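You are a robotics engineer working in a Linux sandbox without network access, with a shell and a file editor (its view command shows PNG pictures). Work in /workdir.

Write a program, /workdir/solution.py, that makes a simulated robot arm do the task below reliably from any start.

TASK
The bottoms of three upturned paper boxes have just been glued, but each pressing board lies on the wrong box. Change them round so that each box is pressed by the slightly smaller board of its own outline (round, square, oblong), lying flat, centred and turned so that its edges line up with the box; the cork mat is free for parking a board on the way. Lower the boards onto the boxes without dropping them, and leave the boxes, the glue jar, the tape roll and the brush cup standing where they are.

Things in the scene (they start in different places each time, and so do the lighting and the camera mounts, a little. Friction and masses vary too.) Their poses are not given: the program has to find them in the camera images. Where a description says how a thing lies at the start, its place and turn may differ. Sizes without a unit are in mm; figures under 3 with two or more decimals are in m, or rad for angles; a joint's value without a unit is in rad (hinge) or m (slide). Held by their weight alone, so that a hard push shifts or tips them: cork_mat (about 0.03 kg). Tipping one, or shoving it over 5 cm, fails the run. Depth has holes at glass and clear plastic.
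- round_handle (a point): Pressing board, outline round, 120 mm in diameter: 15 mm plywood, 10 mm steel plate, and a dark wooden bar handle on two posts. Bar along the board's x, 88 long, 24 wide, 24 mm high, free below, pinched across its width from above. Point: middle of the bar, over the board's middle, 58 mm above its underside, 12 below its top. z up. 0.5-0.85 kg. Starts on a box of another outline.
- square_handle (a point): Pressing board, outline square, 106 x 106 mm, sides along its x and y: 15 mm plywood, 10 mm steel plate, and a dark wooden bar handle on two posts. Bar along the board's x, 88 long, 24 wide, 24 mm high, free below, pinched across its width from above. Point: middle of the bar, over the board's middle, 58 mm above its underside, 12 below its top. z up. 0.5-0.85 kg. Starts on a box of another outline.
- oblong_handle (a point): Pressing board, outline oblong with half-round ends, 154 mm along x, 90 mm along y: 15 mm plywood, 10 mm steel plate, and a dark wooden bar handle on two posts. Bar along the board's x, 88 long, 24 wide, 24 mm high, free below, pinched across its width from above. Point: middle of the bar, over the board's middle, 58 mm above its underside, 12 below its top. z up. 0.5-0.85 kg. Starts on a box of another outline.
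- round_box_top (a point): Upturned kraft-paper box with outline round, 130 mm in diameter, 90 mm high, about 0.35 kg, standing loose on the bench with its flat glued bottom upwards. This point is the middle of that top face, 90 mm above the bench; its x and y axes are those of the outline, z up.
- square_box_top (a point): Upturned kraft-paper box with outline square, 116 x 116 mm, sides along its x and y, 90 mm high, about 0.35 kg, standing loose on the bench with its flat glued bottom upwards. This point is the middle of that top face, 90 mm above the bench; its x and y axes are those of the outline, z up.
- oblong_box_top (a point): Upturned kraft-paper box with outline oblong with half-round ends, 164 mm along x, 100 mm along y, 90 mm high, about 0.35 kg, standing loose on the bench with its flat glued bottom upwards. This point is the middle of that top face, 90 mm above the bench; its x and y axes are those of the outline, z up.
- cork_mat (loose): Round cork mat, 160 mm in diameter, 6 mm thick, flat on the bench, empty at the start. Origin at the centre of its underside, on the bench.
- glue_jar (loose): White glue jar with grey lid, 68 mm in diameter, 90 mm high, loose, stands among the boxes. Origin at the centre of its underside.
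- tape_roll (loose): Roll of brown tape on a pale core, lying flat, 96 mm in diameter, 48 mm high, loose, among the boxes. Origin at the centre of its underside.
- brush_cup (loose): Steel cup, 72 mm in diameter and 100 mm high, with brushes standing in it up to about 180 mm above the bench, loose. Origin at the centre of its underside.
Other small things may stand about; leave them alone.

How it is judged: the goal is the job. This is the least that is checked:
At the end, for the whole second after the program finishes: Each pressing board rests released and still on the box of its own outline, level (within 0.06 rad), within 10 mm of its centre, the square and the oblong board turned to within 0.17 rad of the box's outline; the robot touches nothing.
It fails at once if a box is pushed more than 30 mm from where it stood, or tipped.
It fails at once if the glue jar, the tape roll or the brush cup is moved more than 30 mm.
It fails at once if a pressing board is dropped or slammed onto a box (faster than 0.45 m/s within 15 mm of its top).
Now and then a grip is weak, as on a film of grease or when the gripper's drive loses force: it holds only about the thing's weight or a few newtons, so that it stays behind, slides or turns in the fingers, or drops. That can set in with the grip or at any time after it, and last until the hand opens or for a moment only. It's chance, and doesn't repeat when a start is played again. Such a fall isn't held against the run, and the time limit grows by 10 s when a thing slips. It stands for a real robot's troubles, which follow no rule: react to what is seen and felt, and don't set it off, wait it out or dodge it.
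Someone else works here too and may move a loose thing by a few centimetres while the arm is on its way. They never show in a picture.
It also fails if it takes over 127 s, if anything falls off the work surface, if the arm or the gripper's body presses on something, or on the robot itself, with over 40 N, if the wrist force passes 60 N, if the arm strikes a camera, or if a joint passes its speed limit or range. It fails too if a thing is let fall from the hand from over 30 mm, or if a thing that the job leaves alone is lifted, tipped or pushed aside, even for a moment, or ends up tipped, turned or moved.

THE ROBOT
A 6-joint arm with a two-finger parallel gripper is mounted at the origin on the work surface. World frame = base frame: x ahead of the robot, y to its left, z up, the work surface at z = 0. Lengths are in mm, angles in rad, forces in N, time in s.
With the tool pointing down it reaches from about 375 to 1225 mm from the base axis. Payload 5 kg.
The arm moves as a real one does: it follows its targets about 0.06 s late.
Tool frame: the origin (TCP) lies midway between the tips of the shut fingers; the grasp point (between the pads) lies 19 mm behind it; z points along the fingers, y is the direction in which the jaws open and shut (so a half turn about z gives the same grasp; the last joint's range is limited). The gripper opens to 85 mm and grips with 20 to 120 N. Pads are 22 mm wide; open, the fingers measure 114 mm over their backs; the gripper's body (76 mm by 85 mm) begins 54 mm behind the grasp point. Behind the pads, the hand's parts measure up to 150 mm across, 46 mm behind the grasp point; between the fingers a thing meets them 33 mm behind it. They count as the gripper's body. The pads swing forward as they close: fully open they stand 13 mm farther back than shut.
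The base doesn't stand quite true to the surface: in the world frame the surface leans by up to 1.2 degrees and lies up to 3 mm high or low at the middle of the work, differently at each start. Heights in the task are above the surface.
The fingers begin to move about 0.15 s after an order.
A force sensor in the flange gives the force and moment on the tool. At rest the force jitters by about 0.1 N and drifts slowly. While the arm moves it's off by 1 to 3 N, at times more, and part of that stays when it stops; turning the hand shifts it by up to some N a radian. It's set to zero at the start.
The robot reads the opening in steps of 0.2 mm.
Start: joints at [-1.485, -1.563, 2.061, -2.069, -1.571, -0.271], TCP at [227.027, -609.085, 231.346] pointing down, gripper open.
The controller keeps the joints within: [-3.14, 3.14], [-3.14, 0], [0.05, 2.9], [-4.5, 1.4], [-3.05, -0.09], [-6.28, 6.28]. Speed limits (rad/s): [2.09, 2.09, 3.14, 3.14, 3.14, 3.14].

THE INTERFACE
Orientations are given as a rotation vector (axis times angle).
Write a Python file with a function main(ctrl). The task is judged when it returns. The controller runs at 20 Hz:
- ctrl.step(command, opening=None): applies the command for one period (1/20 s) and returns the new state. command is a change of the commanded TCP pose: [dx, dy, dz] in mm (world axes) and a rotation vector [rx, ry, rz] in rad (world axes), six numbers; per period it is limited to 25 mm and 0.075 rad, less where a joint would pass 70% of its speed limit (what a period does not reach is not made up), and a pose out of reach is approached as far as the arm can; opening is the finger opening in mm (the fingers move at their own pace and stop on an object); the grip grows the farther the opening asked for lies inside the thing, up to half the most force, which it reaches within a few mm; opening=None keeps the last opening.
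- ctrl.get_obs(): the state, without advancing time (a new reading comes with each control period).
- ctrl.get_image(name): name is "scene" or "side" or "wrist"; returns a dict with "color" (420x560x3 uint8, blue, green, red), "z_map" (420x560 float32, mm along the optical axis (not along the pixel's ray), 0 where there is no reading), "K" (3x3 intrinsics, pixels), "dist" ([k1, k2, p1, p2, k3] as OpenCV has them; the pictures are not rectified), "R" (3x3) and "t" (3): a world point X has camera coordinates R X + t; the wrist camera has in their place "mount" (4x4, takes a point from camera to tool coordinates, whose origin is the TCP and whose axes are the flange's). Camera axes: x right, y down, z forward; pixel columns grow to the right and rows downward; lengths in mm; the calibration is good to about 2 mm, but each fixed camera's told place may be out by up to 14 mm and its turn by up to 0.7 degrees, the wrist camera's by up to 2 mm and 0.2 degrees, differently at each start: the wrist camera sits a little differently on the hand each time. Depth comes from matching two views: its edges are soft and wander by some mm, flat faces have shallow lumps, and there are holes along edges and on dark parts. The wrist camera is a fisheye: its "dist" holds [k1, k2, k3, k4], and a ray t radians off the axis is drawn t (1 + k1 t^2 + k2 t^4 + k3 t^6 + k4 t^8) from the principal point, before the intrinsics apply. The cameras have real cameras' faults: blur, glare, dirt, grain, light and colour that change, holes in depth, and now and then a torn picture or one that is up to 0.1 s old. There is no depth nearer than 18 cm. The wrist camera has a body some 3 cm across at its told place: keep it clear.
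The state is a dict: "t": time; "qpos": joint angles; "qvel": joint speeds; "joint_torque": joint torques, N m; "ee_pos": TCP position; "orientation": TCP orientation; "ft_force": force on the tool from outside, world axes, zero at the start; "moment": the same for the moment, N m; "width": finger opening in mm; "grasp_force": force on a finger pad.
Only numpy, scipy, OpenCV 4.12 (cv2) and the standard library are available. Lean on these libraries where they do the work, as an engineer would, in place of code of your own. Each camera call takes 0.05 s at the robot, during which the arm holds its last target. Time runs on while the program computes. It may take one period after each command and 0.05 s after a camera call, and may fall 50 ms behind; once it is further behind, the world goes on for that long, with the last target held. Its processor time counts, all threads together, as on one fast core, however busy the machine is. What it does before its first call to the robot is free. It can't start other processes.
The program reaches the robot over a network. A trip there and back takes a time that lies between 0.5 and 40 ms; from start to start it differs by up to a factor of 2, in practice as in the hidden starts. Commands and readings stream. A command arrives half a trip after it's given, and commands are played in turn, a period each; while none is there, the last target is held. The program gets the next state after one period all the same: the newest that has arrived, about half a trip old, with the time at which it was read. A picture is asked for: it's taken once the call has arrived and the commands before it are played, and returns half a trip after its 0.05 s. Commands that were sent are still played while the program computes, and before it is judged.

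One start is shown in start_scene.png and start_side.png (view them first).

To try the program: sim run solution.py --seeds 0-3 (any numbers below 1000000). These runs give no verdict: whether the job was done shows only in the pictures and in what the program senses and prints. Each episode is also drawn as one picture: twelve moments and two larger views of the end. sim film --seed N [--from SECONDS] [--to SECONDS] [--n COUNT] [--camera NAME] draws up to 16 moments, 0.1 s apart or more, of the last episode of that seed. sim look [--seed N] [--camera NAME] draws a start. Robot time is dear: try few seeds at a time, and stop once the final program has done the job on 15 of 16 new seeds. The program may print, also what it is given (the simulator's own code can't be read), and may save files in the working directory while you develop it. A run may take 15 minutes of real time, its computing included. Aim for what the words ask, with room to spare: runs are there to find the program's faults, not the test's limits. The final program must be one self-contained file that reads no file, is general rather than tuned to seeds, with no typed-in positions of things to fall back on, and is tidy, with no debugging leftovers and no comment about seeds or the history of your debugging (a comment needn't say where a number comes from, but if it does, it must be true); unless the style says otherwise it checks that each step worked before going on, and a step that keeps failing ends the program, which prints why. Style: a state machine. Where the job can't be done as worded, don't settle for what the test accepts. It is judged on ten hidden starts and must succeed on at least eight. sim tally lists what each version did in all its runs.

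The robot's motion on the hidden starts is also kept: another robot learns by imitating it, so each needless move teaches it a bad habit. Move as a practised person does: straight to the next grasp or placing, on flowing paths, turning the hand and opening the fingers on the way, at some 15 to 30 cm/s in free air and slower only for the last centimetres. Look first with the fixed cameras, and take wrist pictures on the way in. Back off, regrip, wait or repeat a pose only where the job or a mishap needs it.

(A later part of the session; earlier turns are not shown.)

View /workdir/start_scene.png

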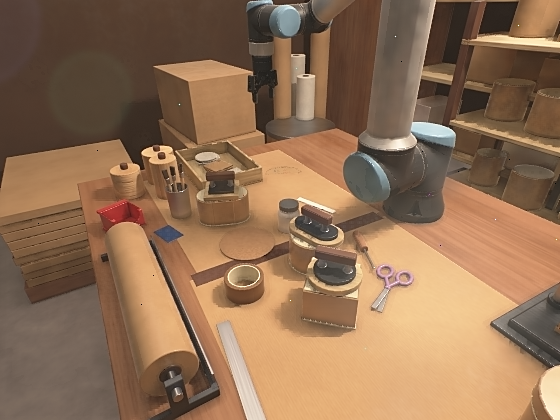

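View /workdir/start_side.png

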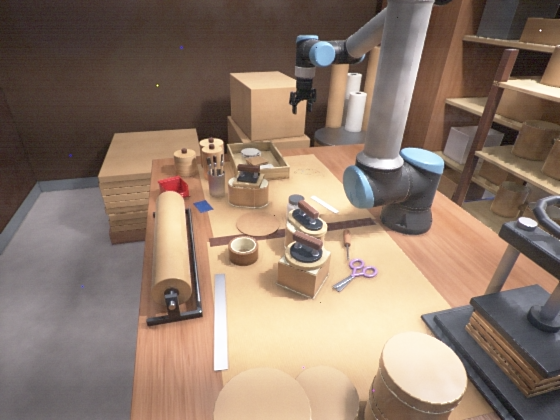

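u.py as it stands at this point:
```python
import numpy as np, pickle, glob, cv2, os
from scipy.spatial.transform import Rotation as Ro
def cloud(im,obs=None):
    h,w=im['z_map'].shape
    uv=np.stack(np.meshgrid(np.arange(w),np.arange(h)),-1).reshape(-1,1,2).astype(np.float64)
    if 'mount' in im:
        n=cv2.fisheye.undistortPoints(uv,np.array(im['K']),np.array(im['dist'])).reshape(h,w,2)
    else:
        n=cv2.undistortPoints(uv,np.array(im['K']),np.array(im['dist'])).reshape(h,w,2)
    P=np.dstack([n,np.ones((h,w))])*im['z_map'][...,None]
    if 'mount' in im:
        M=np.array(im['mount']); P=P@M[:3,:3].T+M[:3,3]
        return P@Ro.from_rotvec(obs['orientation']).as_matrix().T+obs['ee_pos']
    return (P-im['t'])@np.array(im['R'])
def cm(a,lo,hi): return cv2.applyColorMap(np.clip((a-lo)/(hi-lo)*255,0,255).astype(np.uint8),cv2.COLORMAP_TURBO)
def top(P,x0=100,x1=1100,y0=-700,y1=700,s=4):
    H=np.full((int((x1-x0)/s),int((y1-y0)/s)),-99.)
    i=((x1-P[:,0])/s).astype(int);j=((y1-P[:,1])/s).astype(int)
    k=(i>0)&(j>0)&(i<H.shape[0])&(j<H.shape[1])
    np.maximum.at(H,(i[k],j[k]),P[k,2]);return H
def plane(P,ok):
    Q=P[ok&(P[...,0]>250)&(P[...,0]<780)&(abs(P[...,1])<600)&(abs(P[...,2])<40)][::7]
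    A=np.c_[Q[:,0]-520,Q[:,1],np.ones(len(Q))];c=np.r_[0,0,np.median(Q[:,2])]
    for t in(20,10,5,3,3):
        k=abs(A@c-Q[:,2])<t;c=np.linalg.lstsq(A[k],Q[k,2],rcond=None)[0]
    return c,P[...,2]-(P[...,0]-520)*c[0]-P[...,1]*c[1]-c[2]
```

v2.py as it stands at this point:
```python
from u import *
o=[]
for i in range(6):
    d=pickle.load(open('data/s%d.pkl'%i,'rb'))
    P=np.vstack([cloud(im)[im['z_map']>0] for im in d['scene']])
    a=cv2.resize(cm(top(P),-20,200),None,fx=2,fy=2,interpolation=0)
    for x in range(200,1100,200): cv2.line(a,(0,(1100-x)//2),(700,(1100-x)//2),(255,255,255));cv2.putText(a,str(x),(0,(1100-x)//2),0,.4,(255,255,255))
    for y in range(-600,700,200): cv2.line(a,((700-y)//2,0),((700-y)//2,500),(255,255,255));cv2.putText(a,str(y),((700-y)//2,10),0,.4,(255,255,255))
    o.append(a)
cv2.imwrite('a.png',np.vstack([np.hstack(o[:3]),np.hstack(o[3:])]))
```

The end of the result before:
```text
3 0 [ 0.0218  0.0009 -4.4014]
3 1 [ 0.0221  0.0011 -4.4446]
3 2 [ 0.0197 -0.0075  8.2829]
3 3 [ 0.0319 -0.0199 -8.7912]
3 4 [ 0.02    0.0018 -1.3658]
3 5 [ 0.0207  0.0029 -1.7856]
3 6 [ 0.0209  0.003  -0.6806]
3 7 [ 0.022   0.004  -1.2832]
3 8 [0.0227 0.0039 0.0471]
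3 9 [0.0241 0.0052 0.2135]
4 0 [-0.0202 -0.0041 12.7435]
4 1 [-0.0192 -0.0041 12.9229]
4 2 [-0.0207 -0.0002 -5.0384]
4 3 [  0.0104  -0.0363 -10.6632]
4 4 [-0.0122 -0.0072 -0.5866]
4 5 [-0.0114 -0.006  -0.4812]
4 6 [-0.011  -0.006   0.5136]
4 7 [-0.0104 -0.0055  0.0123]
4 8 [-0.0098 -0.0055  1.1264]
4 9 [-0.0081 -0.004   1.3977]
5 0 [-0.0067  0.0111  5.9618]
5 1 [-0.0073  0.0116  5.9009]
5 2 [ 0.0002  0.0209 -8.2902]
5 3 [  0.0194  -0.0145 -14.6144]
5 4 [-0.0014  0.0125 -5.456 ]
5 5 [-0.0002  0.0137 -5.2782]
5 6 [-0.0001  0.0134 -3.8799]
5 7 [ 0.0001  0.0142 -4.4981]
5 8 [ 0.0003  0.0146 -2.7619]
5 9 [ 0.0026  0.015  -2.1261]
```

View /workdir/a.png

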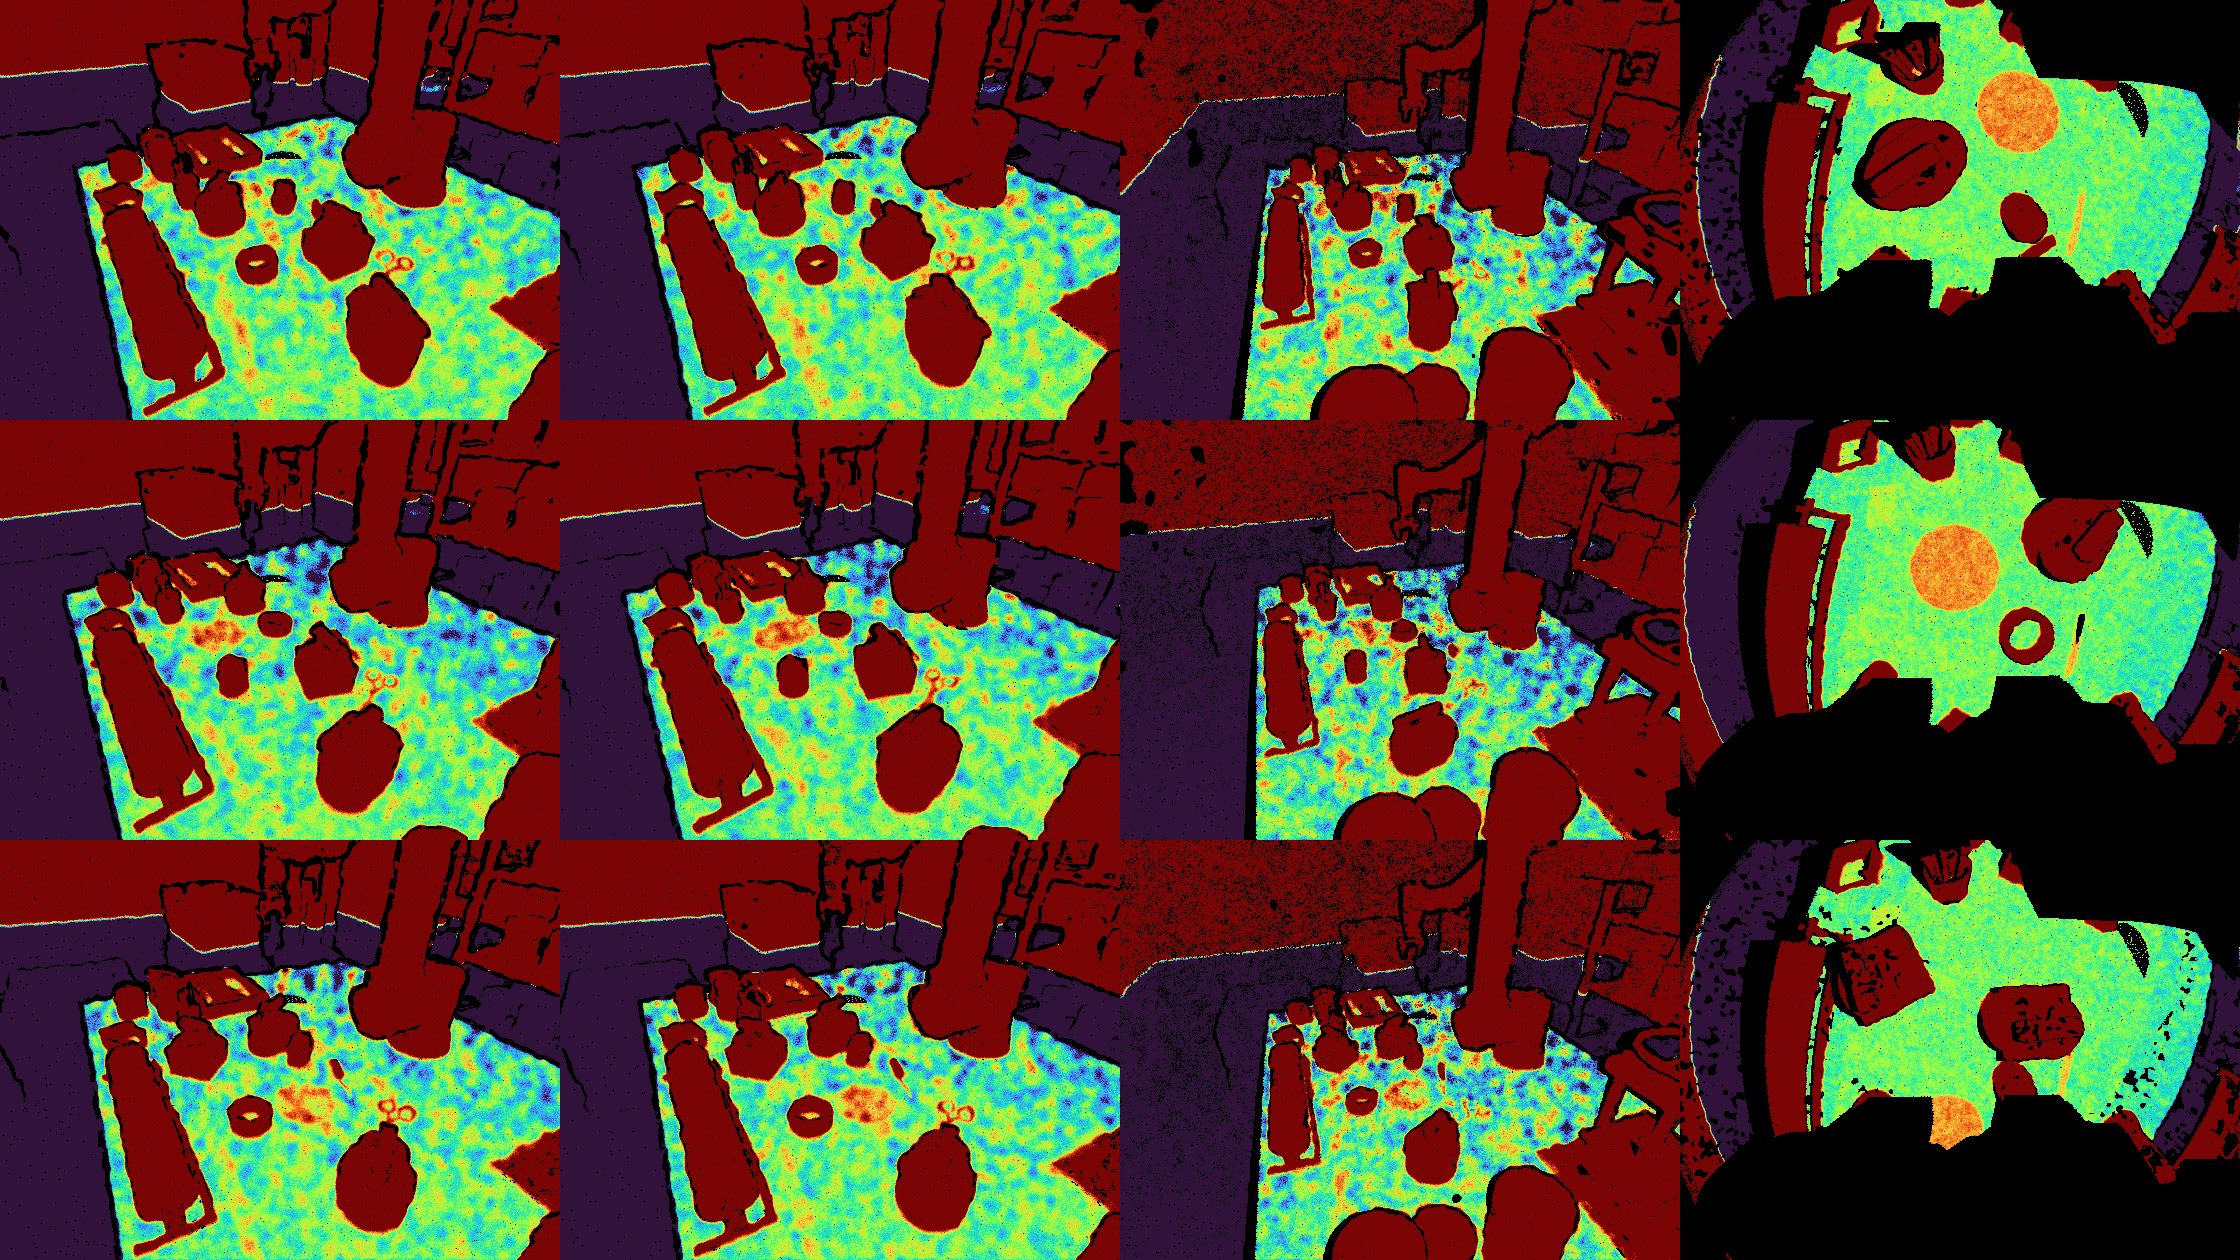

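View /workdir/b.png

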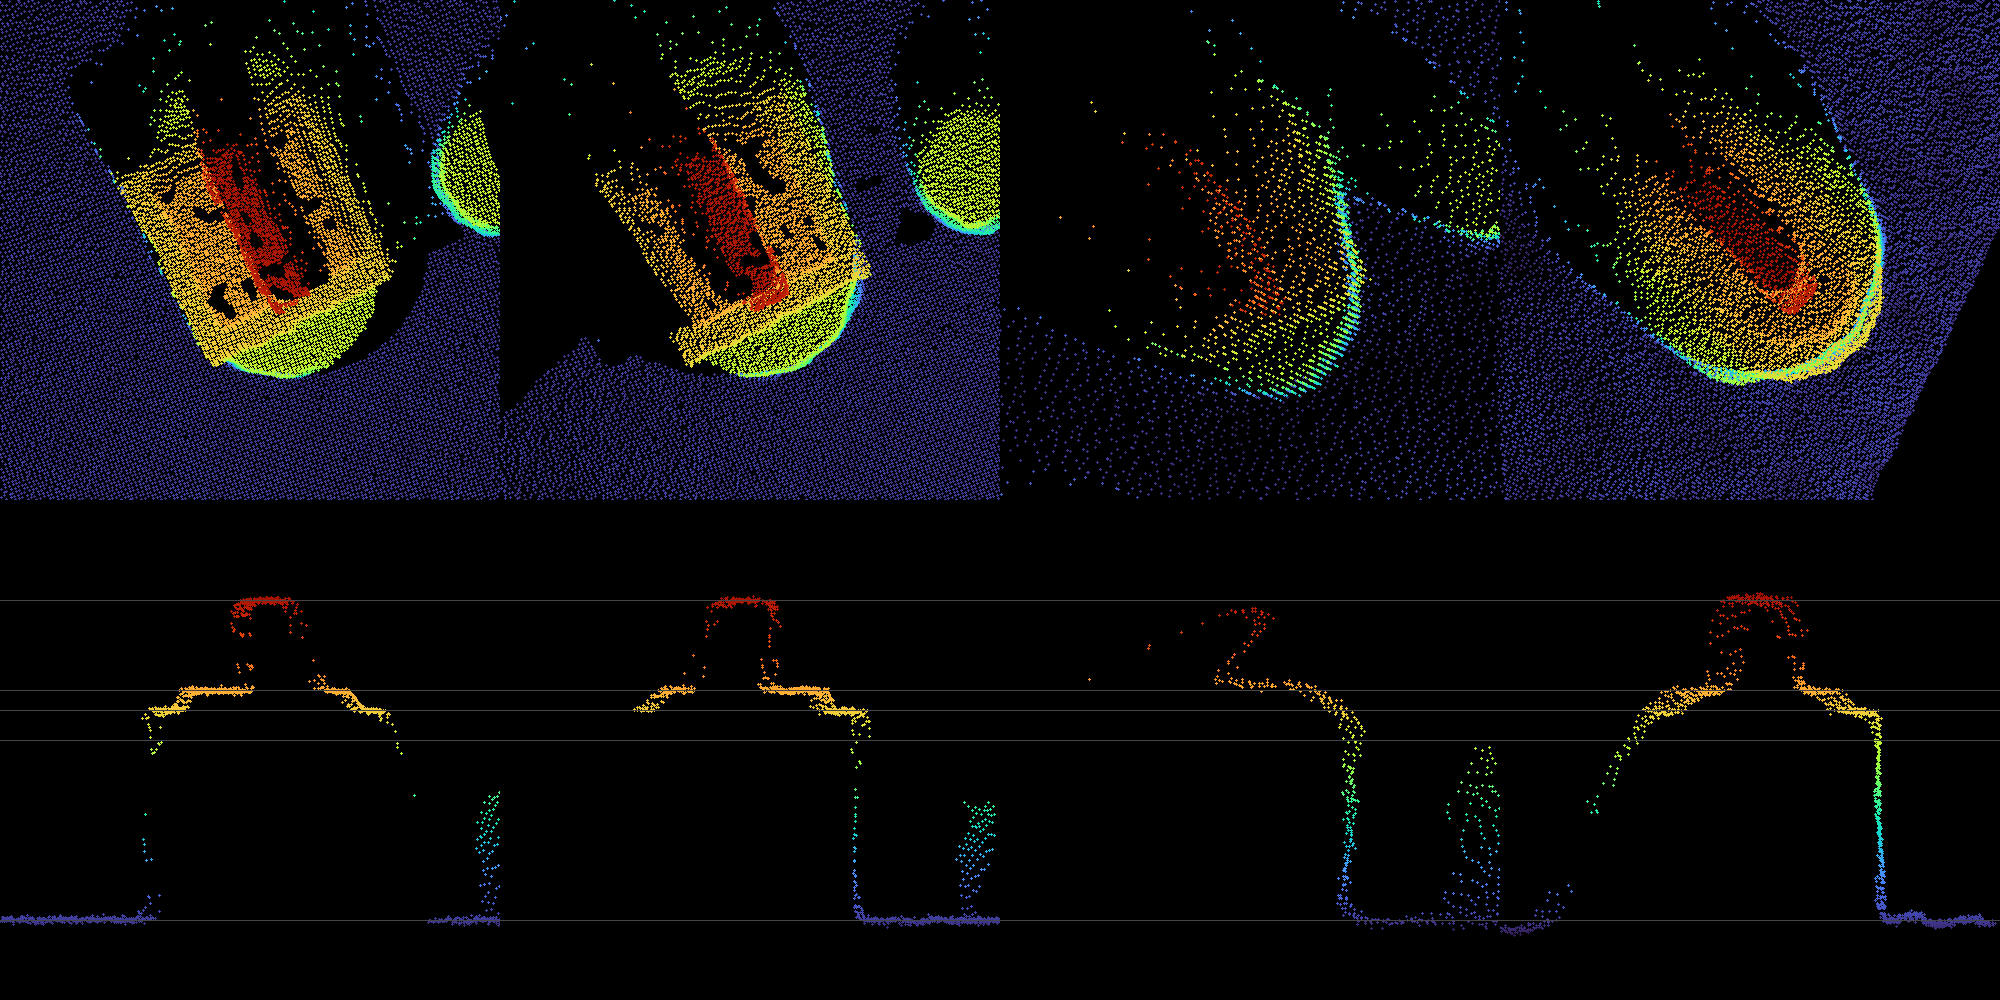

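```bash
cd /workdir; cat > p1.py <<'E'
"""Move three pressing boards onto the boxes of their own outline.

The fixed cameras give the layout, wrist pictures on the way in give the exact
poses, and a state machine moves one board at a time, parking one on the cork mat.
Poses are 4x4 matrices in the bench frame: the world frame, levelled so that the
bench top is z = 0. Units are mm, rad, N and s.
"""
from collections import namedtuple
from dataclasses import dataclass, field
from enum import Enum, auto
from itertools import permutations

import cv2
import numpy as np
from scipy import ndimage
from scipy.optimize import least_squares
from scipy.spatial import cKDTree
from scipy.spatial.transform import Rotation, Slerp

cv2.setNumThreads(1)

# ---------------------------------------------------------------- geometry


def pose_at(x=0.0, y=0.0, z=0.0, yaw=0.0, roll=0.0, pitch=0.0):
    pose = np.eye(4)
    pose[:3, :3] = cv2.Rodrigues(np.array([roll, pitch, yaw], float))[0]
    pose[:3, 3] = x, y, z
    return pose


def pose_on_plane(point, normal):
    """The pose at `point` whose z axis is leaned over to `normal`."""
    axis = np.cross([0, 0, 1], normal)
    axis = axis * np.arctan2(np.linalg.norm(axis), normal[2]) / (np.linalg.norm(axis) + 1e-12)
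    return pose_at(*point, 0.0, axis[0], axis[1])


def transform(pose, points):
    return points @ pose[:3, :3].T + pose[:3, 3]


def into(pose, points):
    return (points - pose[:3, 3]) @ pose[:3, :3]


def yaw_of(pose):
    return np.arctan2(pose[1, 0] - pose[0, 1], pose[0, 0] + pose[1, 1])


def tilt_of(pose):
    return np.arccos(np.clip(pose[2, 2], -1, 1))


def apart(a, b):
    return np.linalg.norm(a[:2, 3] - b[:2, 3])


def wrap(angle, period):
    return (angle + period / 2) % period - period / 2


def square_grid(reach, cell):
    n = int(np.ceil(reach / cell))
    return np.moveaxis(np.mgrid[-n:n + 1, -n:n + 1], 0, -1) * float(cell)


class Prism(namedtuple("Prism", "half_x half_y corner bottom top")):
    """An upright prism whose outline is a rectangle with rounded corners."""

    def outline_distance(self, p):
        x = np.abs(p[..., 0]) - self.half_x + self.corner
        y = np.abs(p[..., 1]) - self.half_y + self.corner
        return self._signed(x, y) - self.corner

    def distance(self, p):
        z = np.maximum(p[..., 2] - self.top, self.bottom - p[..., 2])
        return self._signed(self.outline_distance(p), z)

    def inset(self, by, bottom, top):
        return Prism(self.half_x - by, self.half_y - by, max(self.corner - by, 0), bottom, top)

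    @property
    def radius(self):
        return np.hypot(self.half_x - self.corner, self.half_y - self.corner) + self.corner

    @staticmethod
    def _signed(a, b):
        outside = np.sqrt(np.maximum(a, 0) ** 2 + np.maximum(b, 0) ** 2)
        return outside + np.minimum(np.maximum(a, b), 0)


BOX_HEIGHT = 90.0
BOXES = {"round": Prism(65, 65, 65, 0, BOX_HEIGHT),
         "square": Prism(58, 58, 0, 0, BOX_HEIGHT),
         "oblong": Prism(82, 50, 50, 0, BOX_HEIGHT)}
SHAPES = tuple(BOXES)
BAR = Prism(44, 12, 0, 46, 70)
MAT = Prism(80, 80, 80, 0, 6)
PLYWOOD = {shape: box.inset(5, 0, 15) for shape, box in BOXES.items()}
STEEL = {shape: box.inset(19, 15, 25) for shape, box in BOXES.items()}

# `solids` make up the surface; `faces` are (prism, height of what stands on it) for
# the prisms whose top outline is sharp enough to be matched.
Model = namedtuple("Model", "solids faces")
BOX_MODELS = {s: Model([BOXES[s]], [(BOXES[s], 0)]) for s in SHAPES}
BOARD_MODELS = {s: Model([PLYWOOD[s], STEEL[s], BAR], [(PLYWOOD[s], 10), (BAR, 0)]) for s in SHAPES}

# ---------------------------------------------------------------- vision

WORK_MIDDLE = np.array([550.0, 0.0])   # the stretch of bench that is searched
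WORK_HALF = np.array([300.0, 560.0])
CELL = 4.0                             # raster of the template searches


class Lens:
    """Pixel <-> ray mapping of one camera."""

    def __init__(self, picture):
        self.fisheye = "mount" in picture
        self.K, self.dist = np.array(picture["K"], float), np.array(picture["dist"], float)
        rows, cols = picture["z_map"].shape
        pixels = np.mgrid[:rows, :cols][::-1].transpose(1, 2, 0).reshape(-1, 1, 2).astype(np.float32)
        undistort = cv2.fisheye.undistortPoints if self.fisheye else cv2.undistortPoints
        slopes = undistort(pixels, self.K, self.dist).reshape(rows, cols, 2)
        self.rays = np.dstack([slopes, np.ones((rows, cols), np.float32)])
        off_axis = np.linalg.norm(pixels.reshape(rows, cols, 2) - self.K[:2, 2], axis=2)
        self.usable = off_axis < 1.1 * self.K[0, 0]

    def project(self, p):
        """Pixels of camera-frame points (OpenCV's own spends most of its time on Jacobians)."""
        z = np.maximum(p[..., 2], 1.0)
        x, y = p[..., 0] / z, p[..., 1] / z
        r = np.sqrt(x * x + y * y) + 1e-9
        if self.fisheye:
            angle = np.arctan(r)
            scale = angle / r * np.polyval(np.r_[self.dist[::-1], 1], angle * angle)
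        else:
            scale = np.polyval(np.r_[self.dist[[4, 1, 0]], 1], r * r)
        return self.K[0, 0] * scale * x + self.K[0, 2], self.K[1, 1] * scale * y + self.K[1, 2]


def fit_bench(points):
    """Pose of the bench frame in the world, from world points that mostly lie on the bench."""
    points = points[(np.abs(points[:, :2] - WORK_MIDDLE) < WORK_HALF).all(1) & (np.abs(points[:, 2]) < 45)]
    if len(points) < 100:
        return None
    design = np.c_[points[:, :2], np.ones(len(points))]
    plane = np.array([0, 0, np.percentile(points[:, 2], 35)])
    for band in (16, 10, 6, 4, 3, 3):
        near = np.abs(design @ plane - points[:, 2]) < band
        plane = np.linalg.lstsq(design[near], points[near, 2], rcond=None)[0]
    return pose_on_plane([0, 0, plane[2]], [-plane[0], -plane[1], 1])


class View:
    """One depth picture as bench-frame points, levelled on the bench it shows."""

    def __init__(self, picture, lens, camera):
        self.lens = lens
        self.tolerance = 3.5 if lens.fisheye else 7.0
        depth = np.where(lens.usable & (picture["z_map"] > 0), picture["z_map"], np.float32(np.nan))
        local = lens.rays * depth[..., None]
        self.bench = fit_bench(transform(camera, local[::6, ::6].reshape(-1, 3)))
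        self.camera = camera if self.bench is None else np.linalg.inv(self.bench) @ camera
        self.points = cv2.transform(local, self.camera[:3])
        # Depth is smeared across edges, where it changes steeply from pixel to pixel.
        smooth = cv2.medianBlur(picture["z_map"], 3)
        step = cv2.morphologyEx(smooth, cv2.MORPH_GRADIENT, cv2.getStructuringElement(cv2.MORPH_CROSS, (3, 3)))
        self.firm = step * lens.K[0, 0] < 8 * depth
        self.color = picture["color"]

    def sample(self, image, points, outside):
        """The values of `image` where a grid of points is drawn."""
        u, v = self.lens.project(into(self.camera, points))
        return cv2.remap(image, u.astype(np.float32), v.astype(np.float32), cv2.INTER_NEAREST,
                         borderMode=cv2.BORDER_CONSTANT, borderValue=(outside,) * 3)

    def relief(self, frame, grid, height):
        """How far above a level grid in `frame` the sight line through each cell ends."""
        cells = transform(frame, np.dstack([grid, np.full(grid.shape[:2], height)]))
        return (self.sample(self.points, cells, np.nan) - frame[:3, 3]) @ frame[:3, 2] - height

    def evidence(self, frame, grid, height, extra=0):
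        """Per cell: +1 if a surface is seen there, -1 if it is seen through, else 0."""
        relief = self.relief(frame, grid, height)
        surface = (relief > -self.tolerance) & (relief < extra + self.tolerance)
        return surface.astype(np.float32) - (relief < -2.5 * self.tolerance)

    def around(self, frame, reach, top):
        """Points in `frame`, and their firmness, of the pixels that cover a block about it."""
        grid = square_grid(reach, reach / 2).reshape(-1, 2)
        block = np.vstack([np.c_[grid, np.full(len(grid), z)] for z in (0, top)])
        u, v = np.maximum(self.lens.project(into(self.camera, transform(frame, block))), 0).astype(int)
        window = np.s_[v.min():v.max(), u.min():u.max()]
        valid = np.isfinite(self.points[window][..., 2])
        return into(frame, self.points[window][valid]), self.firm[window][valid]


def correlate(image, template):
    return cv2.matchTemplate(image.astype(np.float32), template.astype(np.float32), cv2.TM_CCORR)


def search(view, model, frame, span, yaws):
    """Best pose of a model that stands on `frame` within `span` of it, and its score."""
    reach = CELL * np.ceil(model.solids[0].radius / CELL + 2)
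    shifts, patch = square_grid(span, CELL), square_grid(reach, CELL)
    grid = square_grid(reach + span, CELL)
    tops = [view.evidence(frame, grid, prism.top, extra) for prism, extra in model.faces]
    body = model.solids[0]
    walled = body.top == BOX_HEIGHT
    if walled:
        points, firm = view.around(frame, reach + span, body.top)
        wall = points[firm & (points[:, 2] > 25) & (points[:, 2] < body.top - 15)]
        edge = len(grid) * CELL / 2
        walls = np.histogram2d(wall[:, 0], wall[:, 1], len(grid), [[-edge, edge]] * 2)[0].clip(0, 3)
        tops[0] += np.minimum(view.evidence(frame, grid, body.top / 2), 0)
    scores = []
    for yaw in yaws:
        turned = patch @ pose_at(yaw=yaw)[:2, :2]
        distances = [prism.outline_distance(turned) for prism, _ in model.faces]
        score = sum(correlate(top, np.clip(0.5 - d / CELL, 0, 1)) for top, d in zip(tops, distances))
        if walled:
            score += correlate(walls, np.exp(-0.5 * (distances[0] / 3.5) ** 2))
        scores.append(score)
    k, i, j = np.unravel_index(np.argmax(scores), np.shape(scores))
    return frame @ pose_at(*shifts[i, j], 0, yaws[k]), float(scores[k][i, j])


def thin(points, count):
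    return points[::len(points) // count + 1]


def refine(view, model, pose, tilting=False):
    """Fit a model so that seen points lie on it and no sight line passes through it."""
    points, firm = view.around(pose, model.solids[0].radius + 10, model.solids[-1].top)
    eye = into(pose, view.camera[:3, 3])
    band = 2 * view.tolerance
    own = points[firm & (points[:, 2] > 8) & (points[:, 2] < model.solids[-1].top + view.tolerance)]
    own = own[np.abs(np.min([s.distance(own) for s in model.solids], axis=0)) < band]
    if not tilting:
        own = own[np.min([np.abs(s.outline_distance(own)) for s in model.solids], axis=0) < band]
    stride = len(own) // 1500 + 1
    own, passing = own[::stride], []
    for prism, _ in model.faces:
        beyond = points[points[:, 2] < prism.top - 2.5 * view.tolerance]
        crossing = eye + (beyond - eye) * ((prism.top - eye[2]) / (beyond[:, 2:] - eye[2]))
        passing.append(crossing[np.abs(prism.outline_distance(crossing)) < band][::stride])
    if len(own) < 30:
        return pose

    def change(x):
        if tilting:
            return pose_at(x[0], x[1], x[3], x[2] / 50, x[4] / 50, x[5] / 50)
        return pose_at(x[0], x[1], 0, x[2] / 50)

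    def residuals(x):
        moved = change(x)
        on = into(moved, own)
        return np.concatenate(
            [np.min([s.distance(on) for s in model.solids], axis=0)]
            + [np.minimum(prism.outline_distance(into(moved, p)), 0) for (prism, _), p in zip(model.faces, passing)])

    fit = least_squares(residuals, np.zeros(6 if tilting else 3), loss="soft_l1",
                        f_scale=view.tolerance / 2, ftol=1e-3, max_nfev=12)
    return pose @ change(fit.x)


def agreement(view, model, pose):
    """Shares of each top face of the model that the view confirms and that it contradicts."""
    grid = square_grid(model.solids[0].radius, CELL)
    faces = [view.evidence(pose, grid, prism.top, extra)[prism.outline_distance(grid) < -2]
             for prism, extra in model.faces]
    return np.array([np.mean(f > 0) for f in faces]), np.array([np.mean(f < 0) for f in faces])


HALF_TURN = np.arange(18) * np.pi / 18
BOX_YAWS = {"round": HALF_TURN[:1], "square": HALF_TURN[:9], "oblong": HALF_TURN}


def stack_candidates(view, count):
    """Places where something like a bar stands over a board at box height, best first."""
    cell = 8.0
    frame, grid = pose_at(*WORK_MIDDLE, BOX_HEIGHT), square_grid(WORK_HALF.max(), cell)
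    radius = np.linalg.norm(square_grid(90, cell), axis=2)

    def mean(image, mask):
        return cv2.filter2D(image.astype(np.float32), -1, (mask / mask.sum()).astype(np.float32))

    board = view.evidence(frame, grid, PLYWOOD["round"].top, 10)
    bar = view.evidence(frame, grid, BAR.top - 12, 10) > 0
    score = mean(board, radius < 52).clip(0) * (mean(bar, radius < 40) - mean(bar, (radius > 60) & (radius < 90)))
    score[(np.abs(grid) > WORK_HALF).any(2)] = 0
    peaks = (score == ndimage.maximum_filter(score, 21)) & (score > 0.005)
    order = np.argsort(-score[peaks])[:count]
    return grid[peaks][order] + WORK_MIDDLE, score[peaks][order]
E
cat >> u.py <<'E'
import time
np.set_printoptions(suppress=True,precision=2,linewidth=200)
def mkview(S,im,ob=None,_l={}):
    k=float(np.array(im['K'])[0,0])
    if k not in _l:_l[k]=S.Lens(im)
    T=np.eye(4)
    if 'mount' in im:
        T[:3,:3]=Ro.from_rotvec(ob['orientation']).as_matrix();T[:3,3]=ob['ee_pos'];T=T@im['mount']
    else:
        T[:3,:3]=im['R'];T[:3,3]=im['t'];T=np.linalg.inv(T)
    return S.View(im,_l[k],T)
def outline(pr):
    o=[]
    for k,(sx,sy) in enumerate([(1,1),(-1,1),(-1,-1),(1,-1)]):
        for a in np.linspace(k*np.pi/2,(k+1)*np.pi/2,10): o.append([sx*(pr.half_x-pr.corner)+pr.corner*np.cos(a),sy*(pr.half_y-pr.corner)+pr.corner*np.sin(a),pr.top])
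    o=np.array(o+o[:1]);s=np.r_[0,np.cumsum(np.linalg.norm(np.diff(o,axis=0),axis=1))];t=np.arange(0,s[-1],5)
    return np.c_[[np.interp(t,s,o[:,i]) for i in range(3)]].T
def overlay(S,v,items,size=420):
    uv=[np.array(v.lens.project(S.into(v.camera,S.transform(p,outline(pr))))).T for m,p in items for pr in m.solids]
    a=np.vstack(uv);c=(a.min(0)+a.max(0))/2;k=size/((a.max(0)-a.min(0)).max()*1.25)
    M=np.array([[k,0,size/2-k*c[0]],[0,k,size/2-k*c[1]]]);im=cv2.warpAffine((255*(v.color/255.)**.7).astype(np.uint8),M,(size,size),flags=cv2.INTER_CUBIC)
    for j,q in enumerate(uv):
        for p in q: cv2.circle(im,tuple(np.round(k*(p-c)+size/2).astype(int).tolist()),1,(0,255,0) if j else(255,0,0),-1)
    return im
def sheet(o,n,f):
    o=o+[o[0]*0]*(-len(o)%n);cv2.imwrite(f,np.vstack([np.hstack(o[i:i+n]) for i in range(0,len(o),n)]))
E
cat > t1.py <<'E'
from u import *
import p1 as S
for s in range(6):
    f=pickle.load(open('data/s%d.pkl'%s,'rb'))
    for n in('scene','side'):
        t=time.time();v=mkview(S,f[n][0]);t1=time.time();c,sc=S.stack_candidates(v,5);print(s,n,sc*100,'%.3f %.3f'%(t1-t,time.time()-t1),c[3:].tolist())
        for xy in sorted(c[:3].tolist(),key=lambda a:a[1]):
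            t=time.time()
            b=[S.search(v,S.BOX_MODELS[k],S.pose_at(*xy),36,S.BOX_YAWS[k]) for k in S.SHAPES]
            d=[S.search(v,S.BOARD_MODELS[k],S.pose_at(*xy,90),36,S.HALF_TURN) for k in S.SHAPES]
            t=time.time()-t
            i=np.argmax([x[1] for x in b]);j=np.argmax([x[1] for x in d])
            pb=S.refine(v,S.BOX_MODELS[S.SHAPES[i]],b[i][0]);pd=S.refine(v,S.BOARD_MODELS[S.SHAPES[j]],d[j][0])
            print('   ',xy,np.round([x[1] for x in b]),np.round([x[1] for x in d]),i,j,np.r_[pb[:2,3],S.yaw_of(pb)],np.r_[pd[:2,3],S.yaw_of(pd)],'%.3f'%t)
E
OMP_NUM_THREADS=1 python3 t1.py
```

```text
0 scene [37.05 34.05 23.74 19.99] 0.031 0.006 [[414.0, -304.0]]
    [662.0, -512.0] [117. 140. 162.] [198. 197. 237.] 2 2 [ 650.05 -560.33    1.59] [ 653.94 -530.34    1.13] 0.056
    [590.0, -40.0] [325. 265. 282.] [575. 532. 637.] 0 2 [588.89 -58.33   0.11] [584.29 -46.76   1.69] 0.056
    [518.0, 344.0] [234. 225. 357.] [557. 575. 512.] 2 1 [511.69 337.64   1.87] [508.73 337.74   1.79] 0.057
0 side [30.21 29.76 10.68 10.41] 0.023 0.004 [[670.0, -552.0]]
    [414.0, -328.0] [262. 285. 231.] [500. 494. 494.] 1 0 [ 420.29 -330.91    1.46] [ 425.13 -321.18    1.23] 0.055
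    [598.0, -64.0] [296. 257. 290.] [557. 531. 615.] 0 2 [598.35 -61.34  -0.12] [590.04 -60.92   1.92] 0.055
    [518.0, 344.0] [264. 233. 347.] [546. 560. 546.] 2 1 [514.8  334.32   1.89] [511.4  335.77   1.8 ] 0.059
1 scene [43.92 31.63 24.44 14.22] 0.005 0.005 [[678.0, -520.0]]
    [430.0, -288.0] [229. 241. 238.] [598. 577. 664.] 1 2 [ 421.66 -301.88    1.28] [ 419.5  -307.82    1.55] 0.055
    [574.0, -184.0] [281. 231. 371.] [555. 555. 546.] 2 1 [ 570.92 -200.46    0.89] [ 574.43 -182.07    1.12] 0.055
    [510.0, 120.0] [188. 268. 169.] [584. 558. 490.] 1 0 [511.19 109.19   1.23] [508.29 112.47   1.3 ] 0.058
1 side [34.66 34.66 31.34 28.83  9.77] 0.003 0.004 [[502.0, 112.0], [670.0, -560.0]]
    [414.0, -312.0] [258. 244. 246.] [586. 564. 665.] 0 2 [ 407.84 -307.77   -1.1 ] [ 410.3  -299.16    1.36] 0.054
    [558.0, -192.0] [295. 265. 341.] [550. 542. 498.] 2 0 [ 555.52 -210.42    0.79] [ 550.05 -196.01    1.06] 0.057
    [550.0, -192.0] [295. 265. 341.] [550. 542. 498.] 2 0 [ 555.52 -210.42    0.79] [ 550.05 -196.01    1.06] 0.057
2 scene [52.91 41.84 26.15  9.14  9.14] 0.003 0.004 [[654.0, -488.0], [662.0, -496.0]]
    [614.0, -96.0] [305. 256. 265.] [597. 573. 668.] 0 2 [ 611.42 -107.38   -0.12] [613.79 -84.78   0.17] 0.055
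    [542.0, 176.0] [248. 371. 252.] [558. 542. 434.] 1 0 [542.41 168.66   0.51] [545.16 179.52   1.68] 0.058
    [462.0, 400.0] [189. 134. 322.] [517. 551. 496.] 2 1 [461.52 396.08   0.59] [454.84 395.85   0.72] 0.058
2 side [45.32 45.32 35.89 31.91  2.59] 0.003 0.005 [[478.0, 400.0], [686.0, -496.0]]
    [638.0, -104.0] [291. 251. 258.] [622. 596. 654.] 0 2 [ 631.32 -116.      0.04] [626.31 -94.88   0.19] 0.057
    [630.0, -104.0] [291. 251. 258.] [622. 596. 654.] 0 2 [ 631.32 -116.      0.04] [626.31 -94.88   0.19] 0.059
    [566.0, 176.0] [253. 390. 230.] [618. 595. 521.] 1 0 [562.16 163.84   0.52] [556.7  162.34   2.14] 0.058
3 scene [49.44 33.86 31.4  12.4 ] 0.004 0.005 [[678.0, -504.0]]
    [622.0, -136.0] [318. 246. 247.] [516. 504. 613.] 0 2 [ 619.56 -153.9     0.11] [ 616.97 -157.43    0.94] 0.055
    [430.0, 152.0] [302. 430. 278.] [633. 606. 533.] 1 0 [425.85 140.91   0.02] [421.37 136.46   1.88] 0.058
    [510.0, 392.0] [239. 200. 364.] [542. 573. 512.] 2 1 [509.55 386.64   1.24] [506.95 390.02   1.32] 0.056
3 side [33.17 33.17 29.98 27.5  23.95] 0.003 0.004 [[510.0, 392.0], [662.0, -504.0]]
    [614.0, -136.0] [291. 257. 258.] [501. 482. 597.] 0 2 [ 613.6  -151.86    0.06] [ 603.68 -136.32    0.91] 0.054
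    [422.0, 152.0] [303. 398. 306.] [540. 503. 492.] 1 0 [423.2  144.29   0.02] [421.28 140.56   1.9 ] 0.057
    [430.0, 152.0] [303. 398. 306.] [540. 503. 492.] 1 0 [423.2  144.29   0.02] [421.28 140.56   1.9 ] 0.058
4 scene [33.98 33.17 18.62 11.14] 0.003 0.005 [[662.0, -512.0]]
    [414.0, -304.0] [312. 277. 285.] [500. 476. 572.] 0 2 [ 415.31 -315.56   -0.04] [ 407.01 -305.68    1.27] 0.057
    [438.0, 168.0] [212. 274. 171.] [559. 537. 465.] 1 0 [423.68 149.78   1.27] [429.33 164.16   1.42] 0.059
    [550.0, 408.0] [217. 199. 357.] [550. 591. 523.] 2 1 [539.77 407.3    0.19] [542.19 403.15   0.18] 0.058
4 side [30.21 23.99 13.71  0.72] 0.003 0.005 [[678.0, -512.0]]
    [414.0, -320.0] [287. 258. 310.] [343. 330. 436.] 2 2 [ 415.98 -334.94    1.34] [ 426.1 -309.2    1.2] 0.055
    [438.0, 152.0] [171. 244. 169.] [477. 462. 443.] 1 0 [430.1  142.68   1.23] [432.95 140.95   1.64] 0.055
    [550.0, 408.0] [266. 252. 366.] [549. 580. 481.] 2 1 [545.03 400.62   0.19] [545.38 396.11   0.17] 0.056
5 scene [54.92 54.92 44.25 25.58  9.66] 0.003 0.005 [[526.0, 384.0], [670.0, -512.0]]
    [446.0, -192.0] [358. 351. 442.] [608. 616. 612.] 2 1 [ 440.11 -193.16    0.2 ] [ 442.75 -201.31    0.46] 0.055
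    [686.0, -168.0] [277. 365. 261.] [643. 626. 522.] 1 0 [ 686.54 -181.45    0.8 ] [ 686.7  -178.13    2.27] 0.058
    [694.0, -168.0] [277. 365. 261.] [643. 626. 522.] 1 0 [ 686.54 -181.45    0.8 ] [ 686.7  -178.13    2.27] 0.058
5 side [37.06 34.27 29.45 11.09] 0.003 0.005 [[678.0, -520.0]]
    [438.0, -192.0] [315. 316. 351.] [507. 523. 473.] 2 1 [ 426.66 -201.27    0.37] [ 427.33 -184.92    0.46] 0.053
    [686.0, -176.0] [238. 280. 241.] [581. 541. 552.] 1 0 [ 678.17 -187.74    0.78] [ 692.33 -165.8     2.22] 0.056
    [510.0, 384.0] [266. 171. 191.] [544. 526. 628.] 0 2 [514.53 380.22  -0.02] [508.12 378.89   0.71] 0.054
```

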